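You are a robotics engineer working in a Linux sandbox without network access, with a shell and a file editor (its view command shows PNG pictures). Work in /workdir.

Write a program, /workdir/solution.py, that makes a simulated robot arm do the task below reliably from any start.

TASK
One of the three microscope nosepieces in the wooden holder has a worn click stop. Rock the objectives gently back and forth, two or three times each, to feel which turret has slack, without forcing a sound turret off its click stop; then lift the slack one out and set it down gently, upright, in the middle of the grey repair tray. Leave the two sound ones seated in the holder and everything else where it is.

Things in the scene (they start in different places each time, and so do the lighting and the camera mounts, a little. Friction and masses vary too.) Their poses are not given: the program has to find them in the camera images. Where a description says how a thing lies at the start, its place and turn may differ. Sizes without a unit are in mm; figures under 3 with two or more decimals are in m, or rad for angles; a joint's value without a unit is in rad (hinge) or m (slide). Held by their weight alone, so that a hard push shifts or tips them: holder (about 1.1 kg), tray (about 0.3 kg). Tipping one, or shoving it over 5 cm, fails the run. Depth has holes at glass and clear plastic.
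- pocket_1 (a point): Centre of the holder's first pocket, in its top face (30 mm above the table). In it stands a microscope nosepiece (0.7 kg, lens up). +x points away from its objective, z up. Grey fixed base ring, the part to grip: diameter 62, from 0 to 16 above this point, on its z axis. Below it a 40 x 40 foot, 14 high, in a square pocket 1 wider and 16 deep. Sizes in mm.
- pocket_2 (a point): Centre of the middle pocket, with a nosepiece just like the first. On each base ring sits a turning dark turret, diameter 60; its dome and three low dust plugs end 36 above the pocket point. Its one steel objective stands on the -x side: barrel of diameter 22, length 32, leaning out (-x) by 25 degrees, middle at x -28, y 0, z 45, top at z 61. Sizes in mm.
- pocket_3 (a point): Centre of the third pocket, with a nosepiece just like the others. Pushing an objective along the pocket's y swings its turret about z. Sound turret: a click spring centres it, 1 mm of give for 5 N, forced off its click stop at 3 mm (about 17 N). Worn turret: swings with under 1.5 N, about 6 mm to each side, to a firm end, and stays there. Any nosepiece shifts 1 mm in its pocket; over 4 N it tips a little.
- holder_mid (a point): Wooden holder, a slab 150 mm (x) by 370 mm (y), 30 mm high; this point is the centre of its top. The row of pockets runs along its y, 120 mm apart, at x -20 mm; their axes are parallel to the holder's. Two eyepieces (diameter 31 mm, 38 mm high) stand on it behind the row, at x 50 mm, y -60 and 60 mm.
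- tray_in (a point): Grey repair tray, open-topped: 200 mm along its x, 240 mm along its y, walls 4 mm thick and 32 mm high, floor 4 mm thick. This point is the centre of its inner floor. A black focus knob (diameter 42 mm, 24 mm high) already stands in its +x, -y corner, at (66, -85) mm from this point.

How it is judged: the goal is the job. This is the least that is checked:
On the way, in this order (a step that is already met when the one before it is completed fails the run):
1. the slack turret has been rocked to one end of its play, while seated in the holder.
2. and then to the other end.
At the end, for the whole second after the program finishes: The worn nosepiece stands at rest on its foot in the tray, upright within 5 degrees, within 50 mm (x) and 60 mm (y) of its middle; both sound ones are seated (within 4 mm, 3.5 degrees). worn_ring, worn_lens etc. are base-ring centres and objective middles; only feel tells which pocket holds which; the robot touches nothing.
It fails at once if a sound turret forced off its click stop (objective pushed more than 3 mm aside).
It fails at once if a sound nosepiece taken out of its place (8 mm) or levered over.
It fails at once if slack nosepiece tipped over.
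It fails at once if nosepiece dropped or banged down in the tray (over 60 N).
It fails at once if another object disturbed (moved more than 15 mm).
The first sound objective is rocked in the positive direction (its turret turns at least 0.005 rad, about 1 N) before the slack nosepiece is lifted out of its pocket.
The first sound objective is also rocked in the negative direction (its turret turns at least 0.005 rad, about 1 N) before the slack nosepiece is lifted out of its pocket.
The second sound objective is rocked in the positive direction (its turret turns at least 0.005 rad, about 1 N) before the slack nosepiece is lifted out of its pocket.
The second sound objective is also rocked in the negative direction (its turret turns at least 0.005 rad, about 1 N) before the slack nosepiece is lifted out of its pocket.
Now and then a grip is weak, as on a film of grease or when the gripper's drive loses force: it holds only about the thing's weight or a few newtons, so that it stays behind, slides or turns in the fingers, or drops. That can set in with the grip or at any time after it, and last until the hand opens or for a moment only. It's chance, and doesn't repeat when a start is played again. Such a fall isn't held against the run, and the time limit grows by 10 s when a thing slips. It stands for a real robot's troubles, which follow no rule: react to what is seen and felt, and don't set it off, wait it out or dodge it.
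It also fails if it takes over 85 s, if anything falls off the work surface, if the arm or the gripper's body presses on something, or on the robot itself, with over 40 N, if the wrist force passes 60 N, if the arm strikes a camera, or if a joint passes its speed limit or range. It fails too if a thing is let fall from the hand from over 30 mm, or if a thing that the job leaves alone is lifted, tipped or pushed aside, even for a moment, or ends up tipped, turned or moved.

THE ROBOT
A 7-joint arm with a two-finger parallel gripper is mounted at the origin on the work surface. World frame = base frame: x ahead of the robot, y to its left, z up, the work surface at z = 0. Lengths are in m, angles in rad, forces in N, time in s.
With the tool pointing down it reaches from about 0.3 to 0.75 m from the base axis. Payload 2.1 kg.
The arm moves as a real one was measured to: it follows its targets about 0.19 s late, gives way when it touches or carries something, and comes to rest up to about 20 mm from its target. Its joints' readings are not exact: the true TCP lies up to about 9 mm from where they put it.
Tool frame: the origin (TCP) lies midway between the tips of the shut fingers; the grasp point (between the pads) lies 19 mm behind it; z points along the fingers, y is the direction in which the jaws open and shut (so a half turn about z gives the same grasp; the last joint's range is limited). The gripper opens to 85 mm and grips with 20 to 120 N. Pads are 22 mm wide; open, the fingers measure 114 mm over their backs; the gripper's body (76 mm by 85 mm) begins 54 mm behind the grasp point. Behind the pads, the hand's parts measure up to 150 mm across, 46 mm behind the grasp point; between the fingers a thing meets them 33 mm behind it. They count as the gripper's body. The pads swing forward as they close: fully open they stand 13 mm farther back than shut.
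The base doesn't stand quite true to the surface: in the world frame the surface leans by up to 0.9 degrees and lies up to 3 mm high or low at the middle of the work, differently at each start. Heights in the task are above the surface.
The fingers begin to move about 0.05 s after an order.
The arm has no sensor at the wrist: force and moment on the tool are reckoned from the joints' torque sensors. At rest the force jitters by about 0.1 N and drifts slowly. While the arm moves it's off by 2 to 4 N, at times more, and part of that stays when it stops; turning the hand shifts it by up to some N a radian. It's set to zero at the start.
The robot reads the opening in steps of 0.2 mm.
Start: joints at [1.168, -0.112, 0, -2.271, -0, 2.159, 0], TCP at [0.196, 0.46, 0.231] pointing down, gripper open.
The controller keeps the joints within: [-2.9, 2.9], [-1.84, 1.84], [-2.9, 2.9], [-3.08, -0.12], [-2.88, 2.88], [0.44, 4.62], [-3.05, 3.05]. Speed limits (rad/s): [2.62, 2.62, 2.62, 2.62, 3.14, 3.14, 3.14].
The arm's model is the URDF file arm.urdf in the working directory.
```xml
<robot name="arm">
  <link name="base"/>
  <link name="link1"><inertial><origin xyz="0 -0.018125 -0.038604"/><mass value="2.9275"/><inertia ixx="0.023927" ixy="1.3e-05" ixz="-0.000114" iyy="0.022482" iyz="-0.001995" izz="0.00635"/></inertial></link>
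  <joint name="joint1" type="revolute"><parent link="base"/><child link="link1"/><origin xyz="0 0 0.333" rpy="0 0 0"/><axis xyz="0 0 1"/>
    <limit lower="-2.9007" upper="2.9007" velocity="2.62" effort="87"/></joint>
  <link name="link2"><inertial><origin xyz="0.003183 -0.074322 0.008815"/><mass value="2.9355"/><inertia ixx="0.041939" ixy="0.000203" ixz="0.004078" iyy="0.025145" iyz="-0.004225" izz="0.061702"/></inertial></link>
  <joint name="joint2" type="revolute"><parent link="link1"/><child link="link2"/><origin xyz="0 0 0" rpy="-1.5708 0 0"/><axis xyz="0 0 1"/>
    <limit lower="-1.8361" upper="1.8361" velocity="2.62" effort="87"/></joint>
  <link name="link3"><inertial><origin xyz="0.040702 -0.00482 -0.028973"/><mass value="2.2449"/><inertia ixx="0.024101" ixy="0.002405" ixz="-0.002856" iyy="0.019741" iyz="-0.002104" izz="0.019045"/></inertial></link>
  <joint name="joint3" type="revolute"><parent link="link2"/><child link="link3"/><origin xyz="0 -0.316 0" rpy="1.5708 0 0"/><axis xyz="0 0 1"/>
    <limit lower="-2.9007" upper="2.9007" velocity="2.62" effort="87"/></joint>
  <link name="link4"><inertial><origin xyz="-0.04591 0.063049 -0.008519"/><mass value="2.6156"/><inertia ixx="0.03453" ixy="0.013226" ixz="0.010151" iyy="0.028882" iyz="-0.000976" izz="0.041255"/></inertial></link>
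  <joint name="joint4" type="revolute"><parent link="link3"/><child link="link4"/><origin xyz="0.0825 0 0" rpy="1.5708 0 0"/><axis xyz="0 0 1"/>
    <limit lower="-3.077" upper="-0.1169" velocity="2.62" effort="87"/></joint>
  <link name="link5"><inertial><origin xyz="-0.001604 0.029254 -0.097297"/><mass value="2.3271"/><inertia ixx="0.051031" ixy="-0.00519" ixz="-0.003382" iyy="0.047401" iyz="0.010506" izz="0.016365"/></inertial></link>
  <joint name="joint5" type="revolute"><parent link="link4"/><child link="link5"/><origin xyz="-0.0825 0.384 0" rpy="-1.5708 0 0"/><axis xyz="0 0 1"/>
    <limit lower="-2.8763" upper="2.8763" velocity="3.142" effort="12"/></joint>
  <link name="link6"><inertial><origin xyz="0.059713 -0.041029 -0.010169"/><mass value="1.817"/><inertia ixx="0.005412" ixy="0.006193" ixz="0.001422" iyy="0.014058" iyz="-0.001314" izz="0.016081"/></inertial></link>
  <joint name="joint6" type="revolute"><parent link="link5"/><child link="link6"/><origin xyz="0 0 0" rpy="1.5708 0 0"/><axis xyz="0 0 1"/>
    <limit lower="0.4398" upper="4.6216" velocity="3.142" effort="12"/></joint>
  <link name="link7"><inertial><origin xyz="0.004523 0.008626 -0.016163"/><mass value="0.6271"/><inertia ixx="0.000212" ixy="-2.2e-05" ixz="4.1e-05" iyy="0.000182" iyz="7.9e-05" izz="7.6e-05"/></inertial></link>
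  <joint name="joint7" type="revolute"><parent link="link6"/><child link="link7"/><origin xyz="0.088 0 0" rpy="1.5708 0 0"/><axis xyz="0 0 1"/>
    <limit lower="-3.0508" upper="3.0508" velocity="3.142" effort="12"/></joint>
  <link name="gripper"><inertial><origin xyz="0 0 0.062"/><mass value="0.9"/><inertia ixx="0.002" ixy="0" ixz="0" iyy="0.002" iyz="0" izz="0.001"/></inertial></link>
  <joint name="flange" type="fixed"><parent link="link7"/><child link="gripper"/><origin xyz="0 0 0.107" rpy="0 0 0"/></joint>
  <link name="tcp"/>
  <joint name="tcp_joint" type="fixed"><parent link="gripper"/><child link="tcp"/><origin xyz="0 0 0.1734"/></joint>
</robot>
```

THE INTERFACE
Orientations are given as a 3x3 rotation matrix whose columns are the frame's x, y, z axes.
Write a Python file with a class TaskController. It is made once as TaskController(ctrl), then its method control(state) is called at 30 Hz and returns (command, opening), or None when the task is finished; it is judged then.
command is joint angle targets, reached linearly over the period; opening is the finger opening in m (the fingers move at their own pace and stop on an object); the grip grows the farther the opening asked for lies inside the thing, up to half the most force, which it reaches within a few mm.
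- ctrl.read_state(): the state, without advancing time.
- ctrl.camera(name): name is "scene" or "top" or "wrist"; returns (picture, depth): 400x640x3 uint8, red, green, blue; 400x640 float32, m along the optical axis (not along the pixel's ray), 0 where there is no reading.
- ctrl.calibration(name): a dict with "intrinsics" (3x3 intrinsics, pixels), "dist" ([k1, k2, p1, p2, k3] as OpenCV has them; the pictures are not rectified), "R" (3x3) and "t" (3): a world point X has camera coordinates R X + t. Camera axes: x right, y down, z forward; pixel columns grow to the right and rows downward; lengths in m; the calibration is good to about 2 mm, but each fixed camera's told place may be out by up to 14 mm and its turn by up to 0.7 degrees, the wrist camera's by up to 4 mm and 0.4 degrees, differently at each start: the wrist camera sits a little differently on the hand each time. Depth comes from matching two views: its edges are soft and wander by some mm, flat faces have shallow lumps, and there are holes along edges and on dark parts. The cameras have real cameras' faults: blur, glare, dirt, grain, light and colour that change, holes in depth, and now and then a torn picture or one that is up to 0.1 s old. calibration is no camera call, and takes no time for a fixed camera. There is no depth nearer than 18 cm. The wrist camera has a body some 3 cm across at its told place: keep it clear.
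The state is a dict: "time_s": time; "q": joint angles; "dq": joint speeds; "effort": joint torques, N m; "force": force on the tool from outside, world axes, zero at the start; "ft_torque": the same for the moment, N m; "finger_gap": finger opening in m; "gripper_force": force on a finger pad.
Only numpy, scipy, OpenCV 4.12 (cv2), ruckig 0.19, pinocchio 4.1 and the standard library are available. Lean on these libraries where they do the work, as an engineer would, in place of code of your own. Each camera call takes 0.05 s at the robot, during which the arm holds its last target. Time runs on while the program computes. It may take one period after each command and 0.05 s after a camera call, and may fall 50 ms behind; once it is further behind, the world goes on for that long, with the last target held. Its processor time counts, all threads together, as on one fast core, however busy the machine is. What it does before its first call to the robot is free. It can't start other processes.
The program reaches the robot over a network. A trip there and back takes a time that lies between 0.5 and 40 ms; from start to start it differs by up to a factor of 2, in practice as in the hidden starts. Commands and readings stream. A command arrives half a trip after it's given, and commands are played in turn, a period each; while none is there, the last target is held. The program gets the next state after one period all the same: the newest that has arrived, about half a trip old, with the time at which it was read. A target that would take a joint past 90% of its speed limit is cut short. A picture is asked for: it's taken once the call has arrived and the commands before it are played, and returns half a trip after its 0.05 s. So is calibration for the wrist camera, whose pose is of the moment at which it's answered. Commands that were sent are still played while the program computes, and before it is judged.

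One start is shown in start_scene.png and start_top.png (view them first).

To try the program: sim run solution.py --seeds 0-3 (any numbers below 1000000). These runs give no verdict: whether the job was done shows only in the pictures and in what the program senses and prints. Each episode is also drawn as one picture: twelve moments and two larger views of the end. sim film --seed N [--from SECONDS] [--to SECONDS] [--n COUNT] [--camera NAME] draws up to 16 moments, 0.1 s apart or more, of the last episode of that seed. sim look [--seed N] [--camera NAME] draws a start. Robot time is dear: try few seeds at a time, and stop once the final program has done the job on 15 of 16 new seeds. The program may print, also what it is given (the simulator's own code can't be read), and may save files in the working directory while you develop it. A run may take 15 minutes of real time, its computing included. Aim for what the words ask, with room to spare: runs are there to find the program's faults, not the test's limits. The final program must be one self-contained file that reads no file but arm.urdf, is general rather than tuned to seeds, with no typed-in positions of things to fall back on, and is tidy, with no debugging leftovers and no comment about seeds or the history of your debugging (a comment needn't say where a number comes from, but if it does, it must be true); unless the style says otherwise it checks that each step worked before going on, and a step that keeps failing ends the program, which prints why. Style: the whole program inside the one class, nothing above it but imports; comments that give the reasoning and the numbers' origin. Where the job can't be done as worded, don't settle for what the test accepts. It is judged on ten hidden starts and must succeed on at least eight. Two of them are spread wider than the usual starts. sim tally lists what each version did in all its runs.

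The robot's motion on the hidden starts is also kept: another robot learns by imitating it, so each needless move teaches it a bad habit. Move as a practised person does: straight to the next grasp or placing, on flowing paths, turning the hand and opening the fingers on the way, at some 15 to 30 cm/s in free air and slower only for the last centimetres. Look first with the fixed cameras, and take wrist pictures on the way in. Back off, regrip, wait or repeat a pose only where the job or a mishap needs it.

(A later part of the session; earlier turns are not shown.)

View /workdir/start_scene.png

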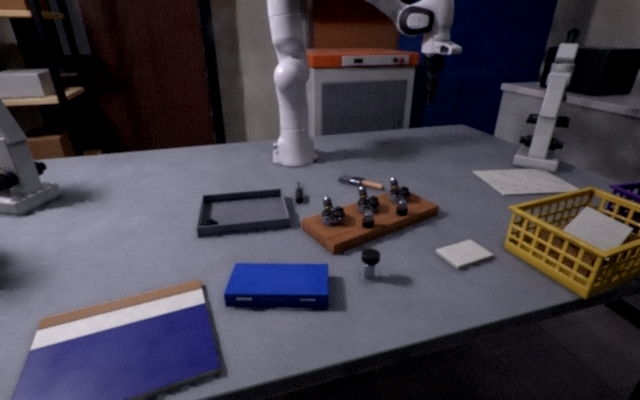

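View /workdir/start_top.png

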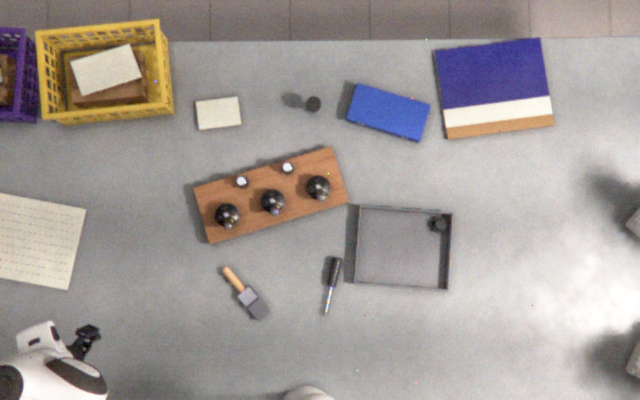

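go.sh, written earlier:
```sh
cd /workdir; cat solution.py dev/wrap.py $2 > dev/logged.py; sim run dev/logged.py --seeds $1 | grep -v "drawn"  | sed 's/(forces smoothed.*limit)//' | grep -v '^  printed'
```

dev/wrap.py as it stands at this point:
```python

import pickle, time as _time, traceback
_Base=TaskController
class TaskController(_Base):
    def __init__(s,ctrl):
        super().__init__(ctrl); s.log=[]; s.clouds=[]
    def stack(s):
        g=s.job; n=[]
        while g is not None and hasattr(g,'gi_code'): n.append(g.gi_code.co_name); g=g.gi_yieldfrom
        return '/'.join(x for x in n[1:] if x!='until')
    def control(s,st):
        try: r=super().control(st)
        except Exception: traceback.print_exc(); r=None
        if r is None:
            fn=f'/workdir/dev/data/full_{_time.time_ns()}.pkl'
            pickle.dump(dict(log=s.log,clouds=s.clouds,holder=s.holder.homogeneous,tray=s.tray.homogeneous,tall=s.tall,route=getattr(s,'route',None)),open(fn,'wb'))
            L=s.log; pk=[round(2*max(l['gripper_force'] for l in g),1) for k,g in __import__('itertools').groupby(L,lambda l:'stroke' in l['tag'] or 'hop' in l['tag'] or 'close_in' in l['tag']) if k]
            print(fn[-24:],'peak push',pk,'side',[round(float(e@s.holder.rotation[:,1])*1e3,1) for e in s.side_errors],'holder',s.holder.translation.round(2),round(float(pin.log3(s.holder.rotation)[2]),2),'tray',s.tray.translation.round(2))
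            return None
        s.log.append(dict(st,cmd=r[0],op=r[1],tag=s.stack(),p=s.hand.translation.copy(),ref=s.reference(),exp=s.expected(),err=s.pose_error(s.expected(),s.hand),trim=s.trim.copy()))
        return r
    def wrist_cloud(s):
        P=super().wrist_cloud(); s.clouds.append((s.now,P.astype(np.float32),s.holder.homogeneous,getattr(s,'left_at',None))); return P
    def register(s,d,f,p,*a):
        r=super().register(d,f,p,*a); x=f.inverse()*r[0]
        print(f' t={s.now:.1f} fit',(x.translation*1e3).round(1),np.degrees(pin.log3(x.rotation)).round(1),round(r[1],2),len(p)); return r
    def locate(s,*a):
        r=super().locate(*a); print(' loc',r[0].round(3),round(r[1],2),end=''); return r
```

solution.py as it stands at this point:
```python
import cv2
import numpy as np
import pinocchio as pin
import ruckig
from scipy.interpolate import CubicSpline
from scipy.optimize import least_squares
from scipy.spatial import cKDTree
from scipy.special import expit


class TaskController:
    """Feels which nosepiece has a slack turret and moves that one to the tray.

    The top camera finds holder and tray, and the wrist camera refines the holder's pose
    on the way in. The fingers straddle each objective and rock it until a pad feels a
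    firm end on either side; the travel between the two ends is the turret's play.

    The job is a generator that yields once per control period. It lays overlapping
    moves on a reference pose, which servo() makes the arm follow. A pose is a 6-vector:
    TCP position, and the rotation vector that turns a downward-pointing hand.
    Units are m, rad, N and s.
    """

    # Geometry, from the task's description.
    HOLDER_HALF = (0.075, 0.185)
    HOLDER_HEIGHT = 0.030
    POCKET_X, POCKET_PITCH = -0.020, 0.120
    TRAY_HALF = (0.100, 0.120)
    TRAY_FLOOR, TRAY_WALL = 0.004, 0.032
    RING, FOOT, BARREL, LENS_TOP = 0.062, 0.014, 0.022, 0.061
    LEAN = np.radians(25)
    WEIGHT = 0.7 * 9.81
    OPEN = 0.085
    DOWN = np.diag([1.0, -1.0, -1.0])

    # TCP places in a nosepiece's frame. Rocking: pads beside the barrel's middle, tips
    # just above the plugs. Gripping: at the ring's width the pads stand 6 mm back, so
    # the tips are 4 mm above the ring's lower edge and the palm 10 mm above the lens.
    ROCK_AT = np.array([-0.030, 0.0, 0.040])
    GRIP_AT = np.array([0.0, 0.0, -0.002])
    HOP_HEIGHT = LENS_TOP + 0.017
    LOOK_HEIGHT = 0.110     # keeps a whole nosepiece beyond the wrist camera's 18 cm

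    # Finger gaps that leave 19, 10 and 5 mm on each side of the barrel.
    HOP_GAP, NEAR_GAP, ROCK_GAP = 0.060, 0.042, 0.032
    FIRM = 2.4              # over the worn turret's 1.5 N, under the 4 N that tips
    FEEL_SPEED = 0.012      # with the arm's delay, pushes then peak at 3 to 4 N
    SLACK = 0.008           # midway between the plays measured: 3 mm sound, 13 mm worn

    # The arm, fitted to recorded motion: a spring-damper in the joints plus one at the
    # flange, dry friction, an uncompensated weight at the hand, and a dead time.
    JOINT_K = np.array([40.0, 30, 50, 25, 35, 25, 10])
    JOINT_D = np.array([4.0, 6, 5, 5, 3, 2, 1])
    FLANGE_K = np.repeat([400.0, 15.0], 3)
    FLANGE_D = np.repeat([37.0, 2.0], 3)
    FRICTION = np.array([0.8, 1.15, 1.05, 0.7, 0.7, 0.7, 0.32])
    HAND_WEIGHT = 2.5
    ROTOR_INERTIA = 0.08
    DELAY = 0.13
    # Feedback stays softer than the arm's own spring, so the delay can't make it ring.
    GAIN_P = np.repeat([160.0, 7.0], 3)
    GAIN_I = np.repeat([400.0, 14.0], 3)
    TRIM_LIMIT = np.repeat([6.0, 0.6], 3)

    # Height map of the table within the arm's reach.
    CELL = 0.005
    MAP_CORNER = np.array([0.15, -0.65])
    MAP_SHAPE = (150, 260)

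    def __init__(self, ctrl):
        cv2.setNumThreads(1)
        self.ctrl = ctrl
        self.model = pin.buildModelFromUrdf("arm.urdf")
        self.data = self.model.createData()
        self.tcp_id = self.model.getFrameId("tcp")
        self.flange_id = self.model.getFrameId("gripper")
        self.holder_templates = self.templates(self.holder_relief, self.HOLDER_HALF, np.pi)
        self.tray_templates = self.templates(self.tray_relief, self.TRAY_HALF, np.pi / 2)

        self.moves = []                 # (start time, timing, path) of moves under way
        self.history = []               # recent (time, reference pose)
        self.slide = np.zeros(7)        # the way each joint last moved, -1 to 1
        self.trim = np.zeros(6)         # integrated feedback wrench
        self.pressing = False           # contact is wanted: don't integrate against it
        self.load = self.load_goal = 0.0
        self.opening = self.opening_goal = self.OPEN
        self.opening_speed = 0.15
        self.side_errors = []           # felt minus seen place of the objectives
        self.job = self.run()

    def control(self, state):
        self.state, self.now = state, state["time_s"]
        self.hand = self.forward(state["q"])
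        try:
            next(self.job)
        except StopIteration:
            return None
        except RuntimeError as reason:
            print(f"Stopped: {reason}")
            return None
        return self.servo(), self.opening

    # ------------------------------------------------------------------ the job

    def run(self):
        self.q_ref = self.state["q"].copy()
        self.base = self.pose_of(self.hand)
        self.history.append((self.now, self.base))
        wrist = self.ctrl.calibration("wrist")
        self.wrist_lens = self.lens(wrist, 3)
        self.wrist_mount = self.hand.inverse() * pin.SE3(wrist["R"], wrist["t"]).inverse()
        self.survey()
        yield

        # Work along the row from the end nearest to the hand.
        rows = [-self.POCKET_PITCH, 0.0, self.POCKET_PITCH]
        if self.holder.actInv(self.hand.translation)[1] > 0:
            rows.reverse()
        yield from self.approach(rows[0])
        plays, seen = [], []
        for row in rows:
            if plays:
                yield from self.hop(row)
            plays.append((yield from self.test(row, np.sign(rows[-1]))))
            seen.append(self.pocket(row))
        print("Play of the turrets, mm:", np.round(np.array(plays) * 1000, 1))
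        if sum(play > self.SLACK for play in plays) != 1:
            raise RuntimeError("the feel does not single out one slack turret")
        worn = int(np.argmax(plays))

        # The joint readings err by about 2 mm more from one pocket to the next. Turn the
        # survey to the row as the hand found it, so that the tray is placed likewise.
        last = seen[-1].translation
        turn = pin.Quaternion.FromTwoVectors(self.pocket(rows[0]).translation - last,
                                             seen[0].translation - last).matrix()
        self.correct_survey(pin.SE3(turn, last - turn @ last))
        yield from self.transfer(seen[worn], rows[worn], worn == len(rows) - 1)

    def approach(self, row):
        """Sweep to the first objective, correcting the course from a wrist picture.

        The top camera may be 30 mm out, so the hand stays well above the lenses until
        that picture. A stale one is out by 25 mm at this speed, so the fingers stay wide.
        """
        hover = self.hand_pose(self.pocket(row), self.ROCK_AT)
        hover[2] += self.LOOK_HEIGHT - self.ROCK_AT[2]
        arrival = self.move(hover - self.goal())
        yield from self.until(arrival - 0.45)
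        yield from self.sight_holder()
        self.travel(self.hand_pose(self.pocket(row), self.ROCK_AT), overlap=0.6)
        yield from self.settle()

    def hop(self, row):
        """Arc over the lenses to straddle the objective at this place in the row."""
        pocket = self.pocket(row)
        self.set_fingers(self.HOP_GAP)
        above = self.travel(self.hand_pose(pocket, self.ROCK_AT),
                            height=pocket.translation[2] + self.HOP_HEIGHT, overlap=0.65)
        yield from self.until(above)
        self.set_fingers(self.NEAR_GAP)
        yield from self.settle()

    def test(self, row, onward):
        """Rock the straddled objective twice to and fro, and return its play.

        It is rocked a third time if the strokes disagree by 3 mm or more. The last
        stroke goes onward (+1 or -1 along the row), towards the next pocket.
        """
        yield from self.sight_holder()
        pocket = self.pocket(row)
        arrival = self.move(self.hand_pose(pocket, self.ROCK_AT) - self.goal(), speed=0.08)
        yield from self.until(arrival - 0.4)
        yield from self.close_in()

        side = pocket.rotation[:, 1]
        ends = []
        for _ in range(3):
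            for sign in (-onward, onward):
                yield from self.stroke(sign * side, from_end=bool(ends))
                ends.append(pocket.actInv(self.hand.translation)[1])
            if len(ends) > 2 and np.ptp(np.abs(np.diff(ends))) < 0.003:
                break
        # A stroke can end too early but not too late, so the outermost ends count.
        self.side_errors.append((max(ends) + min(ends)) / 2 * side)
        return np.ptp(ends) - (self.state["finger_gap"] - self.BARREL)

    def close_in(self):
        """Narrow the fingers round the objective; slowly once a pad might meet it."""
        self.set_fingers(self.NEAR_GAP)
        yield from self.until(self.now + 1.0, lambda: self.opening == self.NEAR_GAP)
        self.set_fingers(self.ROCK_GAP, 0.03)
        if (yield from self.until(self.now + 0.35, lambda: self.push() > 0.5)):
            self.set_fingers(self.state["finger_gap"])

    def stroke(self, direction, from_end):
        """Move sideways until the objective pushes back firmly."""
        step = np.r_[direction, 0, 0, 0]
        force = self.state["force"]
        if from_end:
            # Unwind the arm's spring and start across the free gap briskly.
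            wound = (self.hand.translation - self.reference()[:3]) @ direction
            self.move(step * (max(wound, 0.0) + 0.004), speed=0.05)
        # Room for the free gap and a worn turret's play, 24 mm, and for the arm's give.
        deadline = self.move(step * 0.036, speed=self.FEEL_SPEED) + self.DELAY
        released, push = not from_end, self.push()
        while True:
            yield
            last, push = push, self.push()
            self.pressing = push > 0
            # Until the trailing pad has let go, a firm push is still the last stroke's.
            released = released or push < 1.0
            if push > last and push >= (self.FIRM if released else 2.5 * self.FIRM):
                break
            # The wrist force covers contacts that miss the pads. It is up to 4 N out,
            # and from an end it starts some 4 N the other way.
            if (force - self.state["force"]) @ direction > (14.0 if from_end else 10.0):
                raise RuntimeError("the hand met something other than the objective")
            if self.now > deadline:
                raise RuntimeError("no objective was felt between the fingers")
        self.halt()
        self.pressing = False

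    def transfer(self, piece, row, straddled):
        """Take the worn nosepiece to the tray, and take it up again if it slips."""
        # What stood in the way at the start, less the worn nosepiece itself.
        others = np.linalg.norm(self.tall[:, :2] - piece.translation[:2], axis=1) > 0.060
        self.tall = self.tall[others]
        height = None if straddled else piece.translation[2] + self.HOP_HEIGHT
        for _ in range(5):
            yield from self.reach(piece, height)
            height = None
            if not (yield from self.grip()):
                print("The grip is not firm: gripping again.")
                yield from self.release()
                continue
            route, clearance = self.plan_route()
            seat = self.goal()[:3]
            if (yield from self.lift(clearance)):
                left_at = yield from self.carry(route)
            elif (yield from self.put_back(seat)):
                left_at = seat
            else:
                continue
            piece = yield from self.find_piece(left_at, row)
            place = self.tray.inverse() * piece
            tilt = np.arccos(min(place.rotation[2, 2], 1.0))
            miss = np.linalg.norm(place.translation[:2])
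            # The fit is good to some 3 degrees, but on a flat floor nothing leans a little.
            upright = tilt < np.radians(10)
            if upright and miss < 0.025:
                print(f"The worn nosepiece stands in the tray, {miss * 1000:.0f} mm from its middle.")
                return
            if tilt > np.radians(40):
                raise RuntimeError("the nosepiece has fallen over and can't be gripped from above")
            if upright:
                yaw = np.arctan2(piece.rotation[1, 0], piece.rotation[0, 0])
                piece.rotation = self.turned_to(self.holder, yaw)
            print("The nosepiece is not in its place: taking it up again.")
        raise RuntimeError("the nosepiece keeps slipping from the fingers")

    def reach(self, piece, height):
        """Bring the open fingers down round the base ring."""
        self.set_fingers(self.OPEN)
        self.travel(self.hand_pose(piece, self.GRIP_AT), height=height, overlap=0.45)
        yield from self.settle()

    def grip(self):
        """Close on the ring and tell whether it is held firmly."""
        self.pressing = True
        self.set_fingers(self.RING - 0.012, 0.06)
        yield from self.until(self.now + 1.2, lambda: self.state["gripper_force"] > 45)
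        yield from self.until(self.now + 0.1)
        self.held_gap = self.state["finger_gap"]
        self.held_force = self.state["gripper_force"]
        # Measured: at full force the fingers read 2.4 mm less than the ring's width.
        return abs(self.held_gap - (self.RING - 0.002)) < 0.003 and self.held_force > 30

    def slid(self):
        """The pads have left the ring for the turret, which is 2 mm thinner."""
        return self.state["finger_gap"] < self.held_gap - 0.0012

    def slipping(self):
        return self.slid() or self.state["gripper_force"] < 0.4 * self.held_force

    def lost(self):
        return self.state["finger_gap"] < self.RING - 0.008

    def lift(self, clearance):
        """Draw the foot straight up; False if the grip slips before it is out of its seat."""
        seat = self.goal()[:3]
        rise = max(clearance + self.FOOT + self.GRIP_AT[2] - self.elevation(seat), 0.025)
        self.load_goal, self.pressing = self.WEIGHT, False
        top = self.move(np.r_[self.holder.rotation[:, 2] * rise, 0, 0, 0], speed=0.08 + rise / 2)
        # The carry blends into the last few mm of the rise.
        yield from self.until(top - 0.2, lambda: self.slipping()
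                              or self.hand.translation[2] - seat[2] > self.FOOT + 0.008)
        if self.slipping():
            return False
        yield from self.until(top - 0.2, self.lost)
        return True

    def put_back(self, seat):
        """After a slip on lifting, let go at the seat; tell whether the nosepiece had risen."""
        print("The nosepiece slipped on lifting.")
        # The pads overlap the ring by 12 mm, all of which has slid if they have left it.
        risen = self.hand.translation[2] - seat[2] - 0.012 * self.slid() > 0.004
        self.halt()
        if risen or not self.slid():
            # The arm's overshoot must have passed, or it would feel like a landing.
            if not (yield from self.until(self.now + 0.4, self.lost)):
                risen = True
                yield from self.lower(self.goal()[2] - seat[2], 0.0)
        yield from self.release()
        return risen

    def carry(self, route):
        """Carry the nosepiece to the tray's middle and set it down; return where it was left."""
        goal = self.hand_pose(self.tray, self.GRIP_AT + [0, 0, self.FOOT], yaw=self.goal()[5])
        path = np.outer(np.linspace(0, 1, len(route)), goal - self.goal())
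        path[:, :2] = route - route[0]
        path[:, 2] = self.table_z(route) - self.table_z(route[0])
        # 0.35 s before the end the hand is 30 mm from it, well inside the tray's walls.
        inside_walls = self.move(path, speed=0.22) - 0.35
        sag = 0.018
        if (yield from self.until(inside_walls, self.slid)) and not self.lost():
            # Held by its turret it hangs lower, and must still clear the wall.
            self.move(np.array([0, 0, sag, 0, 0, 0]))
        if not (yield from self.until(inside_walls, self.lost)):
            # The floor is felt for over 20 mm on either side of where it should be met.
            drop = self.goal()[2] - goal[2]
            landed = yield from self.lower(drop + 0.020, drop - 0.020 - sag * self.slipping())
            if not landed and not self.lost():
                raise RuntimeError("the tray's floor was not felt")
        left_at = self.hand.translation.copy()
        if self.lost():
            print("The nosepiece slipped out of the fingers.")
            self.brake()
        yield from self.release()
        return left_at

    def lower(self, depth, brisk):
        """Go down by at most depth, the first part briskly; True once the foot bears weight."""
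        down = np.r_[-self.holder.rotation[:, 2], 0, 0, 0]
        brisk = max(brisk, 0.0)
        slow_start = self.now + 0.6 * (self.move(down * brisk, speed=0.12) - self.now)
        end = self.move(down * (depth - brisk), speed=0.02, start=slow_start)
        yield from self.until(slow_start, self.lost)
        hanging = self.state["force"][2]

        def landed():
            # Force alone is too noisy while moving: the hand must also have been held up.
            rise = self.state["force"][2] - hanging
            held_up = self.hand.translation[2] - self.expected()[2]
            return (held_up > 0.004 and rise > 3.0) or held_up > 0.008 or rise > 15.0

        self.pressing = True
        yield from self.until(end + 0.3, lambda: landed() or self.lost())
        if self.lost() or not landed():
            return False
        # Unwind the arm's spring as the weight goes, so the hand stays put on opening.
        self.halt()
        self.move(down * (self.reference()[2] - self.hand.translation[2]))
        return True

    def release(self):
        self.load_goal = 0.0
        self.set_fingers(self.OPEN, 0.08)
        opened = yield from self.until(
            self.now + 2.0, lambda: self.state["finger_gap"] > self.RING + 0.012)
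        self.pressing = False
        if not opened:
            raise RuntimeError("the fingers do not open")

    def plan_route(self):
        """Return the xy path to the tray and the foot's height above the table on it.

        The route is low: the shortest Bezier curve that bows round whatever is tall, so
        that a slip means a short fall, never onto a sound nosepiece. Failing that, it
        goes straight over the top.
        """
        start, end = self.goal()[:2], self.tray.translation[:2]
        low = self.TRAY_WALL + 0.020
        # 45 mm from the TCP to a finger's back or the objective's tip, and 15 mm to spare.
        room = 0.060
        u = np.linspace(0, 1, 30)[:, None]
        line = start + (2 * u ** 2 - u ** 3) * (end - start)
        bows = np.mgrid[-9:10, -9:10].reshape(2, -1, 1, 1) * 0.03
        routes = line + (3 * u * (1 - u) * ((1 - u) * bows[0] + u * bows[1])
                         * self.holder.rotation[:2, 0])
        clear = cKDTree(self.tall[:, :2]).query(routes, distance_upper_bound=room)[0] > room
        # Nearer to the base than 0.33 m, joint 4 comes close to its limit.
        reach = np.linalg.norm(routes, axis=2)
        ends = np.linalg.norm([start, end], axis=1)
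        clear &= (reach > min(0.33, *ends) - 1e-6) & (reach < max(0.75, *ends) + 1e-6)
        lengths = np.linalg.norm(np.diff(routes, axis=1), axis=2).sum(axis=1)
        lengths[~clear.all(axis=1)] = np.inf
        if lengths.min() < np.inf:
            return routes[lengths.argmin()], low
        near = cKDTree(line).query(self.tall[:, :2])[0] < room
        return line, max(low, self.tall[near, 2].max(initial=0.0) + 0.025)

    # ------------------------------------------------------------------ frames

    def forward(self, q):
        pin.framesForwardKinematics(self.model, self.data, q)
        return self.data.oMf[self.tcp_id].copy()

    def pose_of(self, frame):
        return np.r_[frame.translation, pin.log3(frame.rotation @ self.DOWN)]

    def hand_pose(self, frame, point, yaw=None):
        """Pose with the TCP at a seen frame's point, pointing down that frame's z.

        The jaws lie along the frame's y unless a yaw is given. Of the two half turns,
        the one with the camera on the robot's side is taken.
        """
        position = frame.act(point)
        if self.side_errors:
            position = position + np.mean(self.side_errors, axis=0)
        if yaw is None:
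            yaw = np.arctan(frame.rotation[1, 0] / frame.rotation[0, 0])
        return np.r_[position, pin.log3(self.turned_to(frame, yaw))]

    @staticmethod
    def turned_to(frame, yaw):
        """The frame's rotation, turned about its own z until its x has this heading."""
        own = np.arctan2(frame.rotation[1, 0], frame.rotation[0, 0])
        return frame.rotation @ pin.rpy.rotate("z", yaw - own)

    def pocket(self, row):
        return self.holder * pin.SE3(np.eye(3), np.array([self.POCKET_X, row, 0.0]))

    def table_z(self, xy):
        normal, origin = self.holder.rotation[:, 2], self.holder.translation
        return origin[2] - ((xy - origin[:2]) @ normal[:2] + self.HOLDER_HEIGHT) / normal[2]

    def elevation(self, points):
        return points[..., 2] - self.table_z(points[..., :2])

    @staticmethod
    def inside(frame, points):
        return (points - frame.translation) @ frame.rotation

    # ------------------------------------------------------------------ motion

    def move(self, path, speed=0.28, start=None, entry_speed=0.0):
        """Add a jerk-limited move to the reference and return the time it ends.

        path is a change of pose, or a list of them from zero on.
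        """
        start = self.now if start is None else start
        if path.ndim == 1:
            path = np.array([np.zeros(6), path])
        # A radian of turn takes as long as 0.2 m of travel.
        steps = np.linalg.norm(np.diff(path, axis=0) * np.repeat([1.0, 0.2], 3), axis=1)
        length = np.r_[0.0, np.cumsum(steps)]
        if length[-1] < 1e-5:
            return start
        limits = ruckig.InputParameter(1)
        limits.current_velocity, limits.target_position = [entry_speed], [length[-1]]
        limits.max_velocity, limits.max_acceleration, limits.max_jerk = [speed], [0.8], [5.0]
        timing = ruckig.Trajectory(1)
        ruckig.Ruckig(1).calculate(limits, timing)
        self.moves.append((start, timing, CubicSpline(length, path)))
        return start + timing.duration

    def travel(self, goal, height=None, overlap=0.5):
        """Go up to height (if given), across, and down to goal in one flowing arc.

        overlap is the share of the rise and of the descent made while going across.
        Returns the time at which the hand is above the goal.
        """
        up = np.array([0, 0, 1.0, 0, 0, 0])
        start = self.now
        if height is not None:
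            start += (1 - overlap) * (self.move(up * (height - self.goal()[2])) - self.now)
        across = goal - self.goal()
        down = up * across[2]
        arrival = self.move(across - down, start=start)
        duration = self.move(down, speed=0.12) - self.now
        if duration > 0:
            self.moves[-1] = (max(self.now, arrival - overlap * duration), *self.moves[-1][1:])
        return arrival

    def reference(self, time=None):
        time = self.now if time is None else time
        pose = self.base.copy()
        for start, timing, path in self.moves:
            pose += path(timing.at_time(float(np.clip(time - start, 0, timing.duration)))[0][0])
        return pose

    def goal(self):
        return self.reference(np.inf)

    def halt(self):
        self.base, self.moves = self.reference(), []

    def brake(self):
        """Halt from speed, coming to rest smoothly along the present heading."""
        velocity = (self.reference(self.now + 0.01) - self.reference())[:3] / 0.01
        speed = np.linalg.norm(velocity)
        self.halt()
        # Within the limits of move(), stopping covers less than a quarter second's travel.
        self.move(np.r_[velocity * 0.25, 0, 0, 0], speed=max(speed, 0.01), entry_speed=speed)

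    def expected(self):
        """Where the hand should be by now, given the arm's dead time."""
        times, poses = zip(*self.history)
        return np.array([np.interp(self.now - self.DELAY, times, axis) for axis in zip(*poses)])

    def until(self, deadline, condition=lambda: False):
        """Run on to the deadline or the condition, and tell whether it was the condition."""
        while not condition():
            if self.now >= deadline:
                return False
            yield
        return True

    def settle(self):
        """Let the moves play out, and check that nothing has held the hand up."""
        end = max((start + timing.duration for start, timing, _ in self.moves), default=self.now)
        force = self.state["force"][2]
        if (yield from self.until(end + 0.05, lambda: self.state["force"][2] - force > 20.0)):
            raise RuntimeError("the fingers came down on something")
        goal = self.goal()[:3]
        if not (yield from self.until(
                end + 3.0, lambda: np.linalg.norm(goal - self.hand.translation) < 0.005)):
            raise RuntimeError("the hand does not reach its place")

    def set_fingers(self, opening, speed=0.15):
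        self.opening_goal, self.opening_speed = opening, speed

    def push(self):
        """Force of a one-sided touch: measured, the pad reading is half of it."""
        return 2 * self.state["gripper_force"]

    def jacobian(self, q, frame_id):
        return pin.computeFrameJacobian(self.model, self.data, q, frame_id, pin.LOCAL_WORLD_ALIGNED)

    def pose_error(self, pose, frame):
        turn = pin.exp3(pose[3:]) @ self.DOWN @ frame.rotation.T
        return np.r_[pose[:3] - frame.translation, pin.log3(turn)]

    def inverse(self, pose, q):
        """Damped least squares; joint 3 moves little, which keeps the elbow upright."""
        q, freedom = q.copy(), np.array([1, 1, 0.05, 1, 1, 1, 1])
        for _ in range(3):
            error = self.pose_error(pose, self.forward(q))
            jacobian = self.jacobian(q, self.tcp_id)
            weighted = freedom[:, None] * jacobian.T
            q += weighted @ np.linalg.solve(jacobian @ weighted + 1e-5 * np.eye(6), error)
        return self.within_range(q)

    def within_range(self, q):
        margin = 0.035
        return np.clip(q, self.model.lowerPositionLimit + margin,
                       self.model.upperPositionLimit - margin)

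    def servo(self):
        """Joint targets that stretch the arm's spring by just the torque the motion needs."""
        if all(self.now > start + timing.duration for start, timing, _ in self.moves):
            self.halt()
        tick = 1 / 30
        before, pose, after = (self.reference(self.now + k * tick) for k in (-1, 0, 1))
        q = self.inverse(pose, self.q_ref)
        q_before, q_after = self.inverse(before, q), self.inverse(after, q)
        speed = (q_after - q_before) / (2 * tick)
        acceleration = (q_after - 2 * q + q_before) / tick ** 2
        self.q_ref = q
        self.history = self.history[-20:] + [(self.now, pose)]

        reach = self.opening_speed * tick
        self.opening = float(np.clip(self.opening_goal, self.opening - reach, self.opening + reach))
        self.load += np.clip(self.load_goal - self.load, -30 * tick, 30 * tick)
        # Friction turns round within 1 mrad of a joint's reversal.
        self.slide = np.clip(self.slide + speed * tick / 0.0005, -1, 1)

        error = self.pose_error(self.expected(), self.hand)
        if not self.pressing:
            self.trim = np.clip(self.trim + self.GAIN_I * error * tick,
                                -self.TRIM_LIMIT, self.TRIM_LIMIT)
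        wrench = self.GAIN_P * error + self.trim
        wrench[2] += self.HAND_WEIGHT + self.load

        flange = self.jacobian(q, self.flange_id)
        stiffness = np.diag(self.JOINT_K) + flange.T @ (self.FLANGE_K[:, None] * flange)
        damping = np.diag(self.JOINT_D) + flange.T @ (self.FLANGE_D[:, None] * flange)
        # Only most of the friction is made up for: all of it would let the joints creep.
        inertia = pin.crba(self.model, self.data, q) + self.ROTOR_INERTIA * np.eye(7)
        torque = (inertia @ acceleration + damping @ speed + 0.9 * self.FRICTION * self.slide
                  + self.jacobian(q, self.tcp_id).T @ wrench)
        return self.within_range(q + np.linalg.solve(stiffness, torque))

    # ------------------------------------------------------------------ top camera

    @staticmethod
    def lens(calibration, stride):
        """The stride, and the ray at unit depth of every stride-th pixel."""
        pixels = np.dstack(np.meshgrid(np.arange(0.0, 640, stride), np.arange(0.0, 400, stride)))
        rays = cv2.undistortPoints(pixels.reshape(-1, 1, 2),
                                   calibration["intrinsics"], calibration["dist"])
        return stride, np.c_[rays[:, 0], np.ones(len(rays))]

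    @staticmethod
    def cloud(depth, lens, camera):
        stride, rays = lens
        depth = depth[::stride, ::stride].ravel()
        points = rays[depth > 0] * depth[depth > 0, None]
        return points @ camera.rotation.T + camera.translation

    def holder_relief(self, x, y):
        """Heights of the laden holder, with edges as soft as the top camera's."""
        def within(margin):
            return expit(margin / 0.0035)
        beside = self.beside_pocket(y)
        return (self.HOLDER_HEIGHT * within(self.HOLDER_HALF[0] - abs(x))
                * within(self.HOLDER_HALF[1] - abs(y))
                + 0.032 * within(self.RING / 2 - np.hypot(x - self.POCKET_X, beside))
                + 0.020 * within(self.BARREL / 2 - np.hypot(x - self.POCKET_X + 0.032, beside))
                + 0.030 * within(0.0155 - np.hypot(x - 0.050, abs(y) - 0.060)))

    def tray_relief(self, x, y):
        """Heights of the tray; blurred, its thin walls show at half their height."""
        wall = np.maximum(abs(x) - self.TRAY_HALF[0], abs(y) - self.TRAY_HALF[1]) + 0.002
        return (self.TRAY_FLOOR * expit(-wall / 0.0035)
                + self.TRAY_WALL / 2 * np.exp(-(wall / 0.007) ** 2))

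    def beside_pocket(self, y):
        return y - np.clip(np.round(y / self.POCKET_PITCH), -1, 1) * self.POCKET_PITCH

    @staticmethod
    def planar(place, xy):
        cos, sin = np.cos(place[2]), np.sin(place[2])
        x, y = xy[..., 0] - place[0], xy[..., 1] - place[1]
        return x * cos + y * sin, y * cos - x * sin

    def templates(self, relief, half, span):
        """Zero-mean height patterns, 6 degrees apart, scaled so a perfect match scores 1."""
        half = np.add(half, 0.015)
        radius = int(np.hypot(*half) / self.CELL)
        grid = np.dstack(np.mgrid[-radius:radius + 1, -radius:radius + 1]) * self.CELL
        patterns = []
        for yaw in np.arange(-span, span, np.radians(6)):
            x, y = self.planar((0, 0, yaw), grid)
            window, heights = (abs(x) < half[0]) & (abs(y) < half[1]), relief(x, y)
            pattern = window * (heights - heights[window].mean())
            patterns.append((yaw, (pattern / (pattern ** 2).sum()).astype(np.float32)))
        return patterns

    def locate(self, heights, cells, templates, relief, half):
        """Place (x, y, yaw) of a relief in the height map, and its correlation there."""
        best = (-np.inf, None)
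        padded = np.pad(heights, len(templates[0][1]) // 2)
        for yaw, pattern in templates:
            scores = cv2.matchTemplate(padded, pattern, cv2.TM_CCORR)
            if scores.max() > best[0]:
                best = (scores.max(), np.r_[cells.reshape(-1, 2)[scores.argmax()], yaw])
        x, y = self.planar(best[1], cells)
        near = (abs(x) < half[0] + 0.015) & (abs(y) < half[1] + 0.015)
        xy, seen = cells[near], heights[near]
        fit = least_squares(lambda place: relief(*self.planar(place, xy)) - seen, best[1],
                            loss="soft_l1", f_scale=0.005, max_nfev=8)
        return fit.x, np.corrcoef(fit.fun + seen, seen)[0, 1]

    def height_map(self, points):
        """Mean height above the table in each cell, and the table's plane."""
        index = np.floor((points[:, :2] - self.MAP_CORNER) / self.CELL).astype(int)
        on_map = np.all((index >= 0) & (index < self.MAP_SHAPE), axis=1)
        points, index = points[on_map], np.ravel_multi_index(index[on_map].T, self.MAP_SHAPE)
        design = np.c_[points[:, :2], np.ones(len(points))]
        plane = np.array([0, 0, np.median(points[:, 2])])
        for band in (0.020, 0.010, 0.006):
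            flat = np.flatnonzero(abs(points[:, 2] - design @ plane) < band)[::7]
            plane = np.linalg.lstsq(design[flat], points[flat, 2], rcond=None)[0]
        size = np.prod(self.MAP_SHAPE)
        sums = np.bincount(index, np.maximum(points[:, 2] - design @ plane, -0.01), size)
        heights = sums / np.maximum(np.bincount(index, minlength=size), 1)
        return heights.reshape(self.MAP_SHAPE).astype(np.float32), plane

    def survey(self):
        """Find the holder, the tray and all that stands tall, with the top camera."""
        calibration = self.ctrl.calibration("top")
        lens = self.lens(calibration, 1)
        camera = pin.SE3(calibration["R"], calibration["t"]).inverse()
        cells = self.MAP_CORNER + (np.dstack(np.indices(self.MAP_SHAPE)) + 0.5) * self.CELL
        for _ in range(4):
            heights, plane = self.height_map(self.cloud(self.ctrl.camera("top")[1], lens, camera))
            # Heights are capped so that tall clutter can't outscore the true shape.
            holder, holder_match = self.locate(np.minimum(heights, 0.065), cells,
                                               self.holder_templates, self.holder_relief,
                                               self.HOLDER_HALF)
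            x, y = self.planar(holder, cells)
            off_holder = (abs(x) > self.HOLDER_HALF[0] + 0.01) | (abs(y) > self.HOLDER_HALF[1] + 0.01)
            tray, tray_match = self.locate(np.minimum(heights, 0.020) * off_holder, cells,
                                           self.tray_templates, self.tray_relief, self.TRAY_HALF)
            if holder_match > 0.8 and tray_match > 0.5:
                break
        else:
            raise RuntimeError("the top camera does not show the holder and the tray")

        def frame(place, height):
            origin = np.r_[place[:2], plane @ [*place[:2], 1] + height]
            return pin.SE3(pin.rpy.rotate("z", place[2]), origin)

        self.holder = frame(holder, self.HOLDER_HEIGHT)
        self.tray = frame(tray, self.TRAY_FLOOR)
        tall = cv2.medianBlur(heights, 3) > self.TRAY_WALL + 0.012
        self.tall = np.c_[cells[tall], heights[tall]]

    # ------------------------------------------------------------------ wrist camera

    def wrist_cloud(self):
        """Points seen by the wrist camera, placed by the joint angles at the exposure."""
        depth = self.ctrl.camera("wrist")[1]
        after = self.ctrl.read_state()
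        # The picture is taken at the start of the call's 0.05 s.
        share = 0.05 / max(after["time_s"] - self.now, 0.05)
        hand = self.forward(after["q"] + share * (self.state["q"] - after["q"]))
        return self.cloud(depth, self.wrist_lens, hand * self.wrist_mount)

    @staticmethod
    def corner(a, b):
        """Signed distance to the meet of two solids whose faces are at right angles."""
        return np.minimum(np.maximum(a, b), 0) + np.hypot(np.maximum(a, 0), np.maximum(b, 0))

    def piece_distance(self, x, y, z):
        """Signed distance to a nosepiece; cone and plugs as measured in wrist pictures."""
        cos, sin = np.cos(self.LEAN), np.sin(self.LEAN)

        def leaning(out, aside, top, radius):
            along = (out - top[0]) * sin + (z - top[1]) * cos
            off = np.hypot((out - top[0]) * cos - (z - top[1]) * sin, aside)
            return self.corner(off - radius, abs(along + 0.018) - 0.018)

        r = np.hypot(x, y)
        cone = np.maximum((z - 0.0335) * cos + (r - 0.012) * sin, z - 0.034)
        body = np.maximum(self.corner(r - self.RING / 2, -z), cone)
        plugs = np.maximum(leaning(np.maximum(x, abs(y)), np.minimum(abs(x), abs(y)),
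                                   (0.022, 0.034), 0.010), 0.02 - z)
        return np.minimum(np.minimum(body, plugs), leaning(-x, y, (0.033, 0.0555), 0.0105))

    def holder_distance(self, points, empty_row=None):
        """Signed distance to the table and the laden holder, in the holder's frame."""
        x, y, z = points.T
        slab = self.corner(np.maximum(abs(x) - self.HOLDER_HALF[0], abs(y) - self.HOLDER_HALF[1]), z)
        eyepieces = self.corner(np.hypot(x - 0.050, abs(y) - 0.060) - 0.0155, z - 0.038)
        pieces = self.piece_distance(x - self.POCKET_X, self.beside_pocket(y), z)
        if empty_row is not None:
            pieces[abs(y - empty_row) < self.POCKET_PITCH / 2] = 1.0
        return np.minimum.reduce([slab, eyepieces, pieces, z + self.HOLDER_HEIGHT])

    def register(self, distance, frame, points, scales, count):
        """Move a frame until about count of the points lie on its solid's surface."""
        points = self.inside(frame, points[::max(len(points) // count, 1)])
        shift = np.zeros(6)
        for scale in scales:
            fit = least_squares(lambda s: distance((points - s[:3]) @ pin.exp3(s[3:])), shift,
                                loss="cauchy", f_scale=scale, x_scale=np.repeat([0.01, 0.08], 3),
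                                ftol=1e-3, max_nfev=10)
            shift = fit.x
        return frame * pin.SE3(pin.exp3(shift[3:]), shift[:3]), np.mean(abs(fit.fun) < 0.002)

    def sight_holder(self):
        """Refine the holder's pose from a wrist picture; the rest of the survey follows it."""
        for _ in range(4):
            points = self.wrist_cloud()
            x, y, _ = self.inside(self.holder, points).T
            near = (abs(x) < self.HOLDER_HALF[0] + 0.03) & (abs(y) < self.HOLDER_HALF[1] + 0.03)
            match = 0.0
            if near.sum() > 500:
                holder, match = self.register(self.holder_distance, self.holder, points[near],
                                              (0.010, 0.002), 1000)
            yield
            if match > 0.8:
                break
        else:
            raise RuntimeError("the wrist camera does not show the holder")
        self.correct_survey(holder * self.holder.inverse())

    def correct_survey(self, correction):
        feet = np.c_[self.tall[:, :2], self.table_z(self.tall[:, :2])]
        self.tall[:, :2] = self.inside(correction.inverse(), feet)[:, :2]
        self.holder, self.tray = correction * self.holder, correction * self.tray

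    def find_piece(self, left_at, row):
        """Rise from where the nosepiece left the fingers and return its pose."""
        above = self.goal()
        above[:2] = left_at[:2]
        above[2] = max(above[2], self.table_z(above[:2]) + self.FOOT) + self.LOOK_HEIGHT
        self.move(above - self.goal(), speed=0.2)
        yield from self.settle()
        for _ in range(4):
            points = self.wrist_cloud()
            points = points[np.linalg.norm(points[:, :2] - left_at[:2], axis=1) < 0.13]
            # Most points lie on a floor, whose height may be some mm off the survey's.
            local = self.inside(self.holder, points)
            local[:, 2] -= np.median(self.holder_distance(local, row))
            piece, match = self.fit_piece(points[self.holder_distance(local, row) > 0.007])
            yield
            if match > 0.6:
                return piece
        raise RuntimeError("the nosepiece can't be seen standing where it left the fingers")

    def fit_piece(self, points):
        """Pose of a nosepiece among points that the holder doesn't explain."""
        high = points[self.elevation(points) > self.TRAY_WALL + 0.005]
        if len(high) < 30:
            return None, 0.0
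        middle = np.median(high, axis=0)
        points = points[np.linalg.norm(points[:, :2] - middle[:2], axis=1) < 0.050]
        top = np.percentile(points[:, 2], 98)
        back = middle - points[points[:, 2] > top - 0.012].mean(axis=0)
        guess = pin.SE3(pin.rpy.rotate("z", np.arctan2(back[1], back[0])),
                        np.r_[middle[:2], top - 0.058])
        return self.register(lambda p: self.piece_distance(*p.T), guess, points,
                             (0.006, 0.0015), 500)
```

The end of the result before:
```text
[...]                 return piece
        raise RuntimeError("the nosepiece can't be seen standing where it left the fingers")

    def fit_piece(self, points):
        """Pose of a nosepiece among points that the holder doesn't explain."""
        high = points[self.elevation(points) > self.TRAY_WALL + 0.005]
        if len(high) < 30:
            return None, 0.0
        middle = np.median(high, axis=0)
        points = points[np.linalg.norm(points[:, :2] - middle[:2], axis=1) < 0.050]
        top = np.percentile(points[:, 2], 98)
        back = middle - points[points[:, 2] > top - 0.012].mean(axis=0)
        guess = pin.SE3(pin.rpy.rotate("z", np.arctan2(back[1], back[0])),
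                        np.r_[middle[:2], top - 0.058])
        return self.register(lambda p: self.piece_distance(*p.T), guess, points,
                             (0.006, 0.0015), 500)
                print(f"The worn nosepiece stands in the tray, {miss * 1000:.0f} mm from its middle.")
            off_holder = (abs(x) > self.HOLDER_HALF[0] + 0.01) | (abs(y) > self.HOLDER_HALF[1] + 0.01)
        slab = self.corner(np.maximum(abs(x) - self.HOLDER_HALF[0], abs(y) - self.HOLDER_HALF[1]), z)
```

```bash
cd /workdir; python3 - <<'E'
s=open('solution.py').read()
def R(a,b):
    global s
    assert s.count(a)==1,a
    s=s.replace(a,b)
R('''            print("The nosepiece slipped out of the fingers.")
            self.brake()
        yield from self.release()
        return left_at
''','''            # No waiting here: the fingers must open and rise before they can drag it.
            print("The nosepiece slipped out of the fingers.")
            self.brake()
            self.set_fingers(self.OPEN)
            self.load_goal, self.pressing = 0.0, False
        else:
            yield from self.release()
        return left_at
''')
R('''"""Halt from speed, coming to rest smoothly along the present heading."""
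        velocity = (self.reference(self.now + 0.01) - self.reference())[:3] / 0.01
''','''"""Halt from speed, coming to rest smoothly and level along the present heading."""
        velocity = (self.reference(self.now + 0.01) - self.reference())[:2] / 0.01
''')
R('''        self.move(np.r_[velocity * 0.25, 0, 0, 0], speed=max(speed, 0.01), entry_speed=speed)''','''        self.move(np.r_[velocity * 0.25, np.zeros(4)], speed=max(speed, 0.01), entry_speed=speed)''')
R('''    # The arm, fitted to recorded motion: a spring-damper in the joints plus one at the
    # flange, dry friction, an uncompensated weight at the hand, and a dead time.
''','''    # The arm: a spring-damper in the joints plus one at the flange, dry friction, an
    # uncompensated weight at the hand, and a dead time. These round values reproduce its
    # recorded motion to under 2 mm rms. Joint 5 hardly moves; its friction is assumed.
''')
R('''        # The joint readings err by about 2 mm more from one pocket to the next. Turn the
        # survey to the row as the hand found it, so that the tray is placed likewise.
''','''        # Measured from the hand, the holder shifts some 2 mm from one pocket to the next.
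        # Turn the survey to the row as the hand found it, so the tray is placed likewise.
''')
R("may be 30 mm out","may be 35 mm out")
R('''        # Only most of the friction is made up for: all of it would let the joints creep.
        inertia = pin.crba(self.model, self.data, q) + self.ROTOR_INERTIA * np.eye(7)
''','''        inertia = pin.crba(self.model, self.data, q) + self.ROTOR_INERTIA * np.eye(7)
        # Only most of the friction is made up for, so that joints at rest don't creep.
''')
R('''print(f"The worn nosepiece stands in the tray, {miss * 1000:.0f} mm from its middle.")''','''print(f"The worn nosepiece stands {miss * 1000:.0f} mm from the tray's middle.")''')
R('''(abs(x) > self.HOLDER_HALF[0] + 0.01) | (abs(y) > self.HOLDER_HALF[1] + 0.01)''','self.beyond_holder(x, y) > 0.010')
R('''np.maximum(abs(x) - self.HOLDER_HALF[0], abs(y) - self.HOLDER_HALF[1]), z)''','self.beyond_holder(x, y), z)')
R('''(abs(x) < self.HOLDER_HALF[0] + 0.03) & (abs(y) < self.HOLDER_HALF[1] + 0.03)''','self.beyond_holder(x, y) < 0.030')
R('''    def beside_pocket(self, y):''','''    def beyond_holder(self, x, y):
        return np.maximum(abs(x) - self.HOLDER_HALF[0], abs(y) - self.HOLDER_HALF[1])

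    def beside_pocket(self, y):''')
R('''            if holder_match > 0.8 and''','''            # In good pictures the holder correlates at about 0.95, the tray at about 0.7.
            if holder_match > 0.8 and''')
R('''            if match > 0.8:
''','''            # A true fit explains about 95 % of the points.
            if match > 0.8:
''')
R('''        """Move a frame until about count of the points lie on its solid's surface."""''','''        """Fit a solid's frame to about count of the points, at ever finer robust scales.

        Returns the frame and the share of those points within 2 mm of the surface.
        """''')
R('''            # The fit is good to some 3 degrees, but on a flat floor nothing leans a little.''','''            # The fit is good to a few degrees; on a flat floor it stands or lies, no more.''')
R('''        high = points[self.elevation''','''        # First guess: upright below the high points, its objective towards the highest.
        high = points[self.elevation''')
R('''        self.side_errors = []           # felt minus seen place of the objectives
''','''        self.side_errors = []           # felt minus seen place of the objectives
        self.holder = self.tray = None  # frames: middle of the top face, of the inner floor
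        self.tall = None                # (x, y, height) of map cells too high to carry over
        self.held_gap = self.held_force = None
''')
open('solution.py','w').write(s)
E
sed -i "s/,getattr(s,'left_at',None)//" dev/wrap.py
bash dev/go.sh 20-27 | grep -v ' fit '; bash dev/go.sh 30-32 dev/drop.py | grep -v ' fit '
```

```text
seed 20: ran (33.45 s, 0.09 s of it while the program computed)
  peaks : {'wrist_N': 10.68, 'joint_speed': 0.29}
    Play of the turrets, mm: [ 2.5 13.5  2.8]
    The worn nosepiece stands 4 mm from the tray's middle.
    _1799219234229747628.pkl peak push [3.2, 3.1, 3.0] side [-0.5, -0.3, -0.7] holder [ 0.63 -0.11  0.04] 0.0 tray [ 0.5   0.24 -0.  ]
seed 21: ran (33.86 s, 0.08 s of it while the program computed)
  peaks : {'wrist_N': 8.88, 'joint_speed': 0.29}
    Play of the turrets, mm: [ 2.7 13.4  2.7]
    The worn nosepiece stands 3 mm from the tray's middle.
    _1799219234282358445.pkl peak push [3.3, 3.4, 3.4] side [0.3, -0.3, -1.0] holder [0.6  0.07 0.04] -0.25 tray [ 0.52 -0.27  0.01]
seed 22: ran (33.72 s)
  peaks : {'wrist_N': 9.31, 'joint_speed': 0.28}
    Play of the turrets, mm: [ 2.5 13.   2.7]
    The worn nosepiece stands 2 mm from the tray's middle.
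    _1799219233658101182.pkl peak push [3.3, 3.4, 3.0] side [-0.3, -0.8, -1.0] holder [ 0.56 -0.13  0.03] 0.08 tray [0.45 0.28 0.  ]
seed 23: ran (35.29 s)
  peaks : {'wrist_N': 8.32, 'joint_speed': 0.35}
    Play of the turrets, mm: [13.7  2.7  2.8]
    The worn nosepiece stands 1 mm from the tray's middle.
    _1799219235728593368.pkl peak push [3.0, 2.9, 3.0] side [-0.7, -1.0, -0.7] holder [0.56 0.26 0.04] -0.24 tray [ 0.46 -0.26  0.02]
seed 24: ran (33.98 s, 0.08 s of it while the program computed)
  peaks : {'wrist_N': 8.74, 'joint_speed': 0.32}
    Play of the turrets, mm: [ 2.7  2.6 13.4]
    The worn nosepiece stands 7 mm from the tray's middle.
    _1799219308331688651.pkl peak push [3.1, 3.2, 3.0] side [2.7, 2.8, 2.9] holder [ 0.62 -0.11  0.03] -0.01 tray [0.62 0.25 0.02]
seed 25: ran (31.77 s, 0.07 s of it while the program computed)
  peaks : {'wrist_N': 11.0, 'joint_speed': 0.18}
    Play of the turrets, mm: [ 2.5  2.8 13.4]
    The worn nosepiece stands 6 mm from the tray's middle.
    _1799219307708503808.pkl peak push [3.2, 3.4, 3.9] side [2.6, 2.4, 1.9] holder [0.55 0.08 0.03] -0.09 tray [ 0.45 -0.31  0.01]
seed 26: ran (30.83 s, 0.07 s of it while the program computed)
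  peaks : {'wrist_N': 10.51, 'joint_speed': 0.2}
    Play of the turrets, mm: [ 2.6  2.6 13.3]
    The worn nosepiece stands 3 mm from the tray's middle.
    _1799219305402380055.pkl peak push [3.0, 3.1, 3.7] side [1.2, 0.6, 0.1] holder [0.48 0.28 0.03] 0.12 tray [ 0.5  -0.19  0.01]
seed 27: ran (33.83 s, 0.1 s of it while the program computed)
  peaks : {'wrist_N': 9.45, 'joint_speed': 0.3}
    Play of the turrets, mm: [ 2.5 12.9  2.6]
    The worn nosepiece stands 3 mm from the tray's middle.
    _1799219313189964671.pkl peak push [3.4, 3.3, 3.1] side [-2.2, -2.7, -3.1] holder [ 0.52 -0.19  0.03] -0.12 tray [0.58 0.23 0.01]
8 run
seed 30: ran (29.72 s)
  peaks : {'wrist_N': 8.57, 'joint_speed': 0.33}
    Play of the turrets, mm: [ 2.6 12.8  2.7]
    drop after 0.6106244261495988
    The nosepiece slipped out of the fingers.
    Stopped: the nosepiece can't be seen standing where it left the fingers
    _1799219396761670820.pkl peak push [3.1, 3.5, 2.9] side [0.1, -0.3, -0.9] holder [0.6  0.29 0.03] 0.05 tray [ 0.55 -0.18  0.01]
seed 31: ran (31.87 s, 0.05 s of it while the program computed)
  peaks : {'wrist_N': 9.95, 'joint_speed': 0.3}
    Play of the turrets, mm: [ 2.7 13.4  2.7]
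    drop after 1.5363310679897069
    The nosepiece slipped out of the fingers.
    Stopped: the nosepiece can't be seen standing where it left the fingers
    _1799219404286845401.pkl peak push [3.4, 3.2, 2.9] side [-3.1, -3.2, -3.3] holder [ 0.6  -0.16  0.04] -0.03 tray [0.62 0.2  0.02]
seed 32: ran (41.31 s)
  peaks : {'wrist_N': 11.56, 'joint_speed': 0.27}
    Play of the turrets, mm: [13.6  2.9  2.9]
    drop after 1.440715398325601
    The nosepiece is not in its place: taking it up again.
    The nosepiece slipped on lifting.
    The grip is not firm: gripping again.
    The worn nosepiece stands 14 mm from the tray's middle.
    _1799219442724926730.pkl peak push [3.4, 3.7, 3.1] side [0.1, 0.3, 0.3] holder [ 0.46 -0.09  0.04] -0.11 tray [0.59 0.28 0.02]
3 run
```

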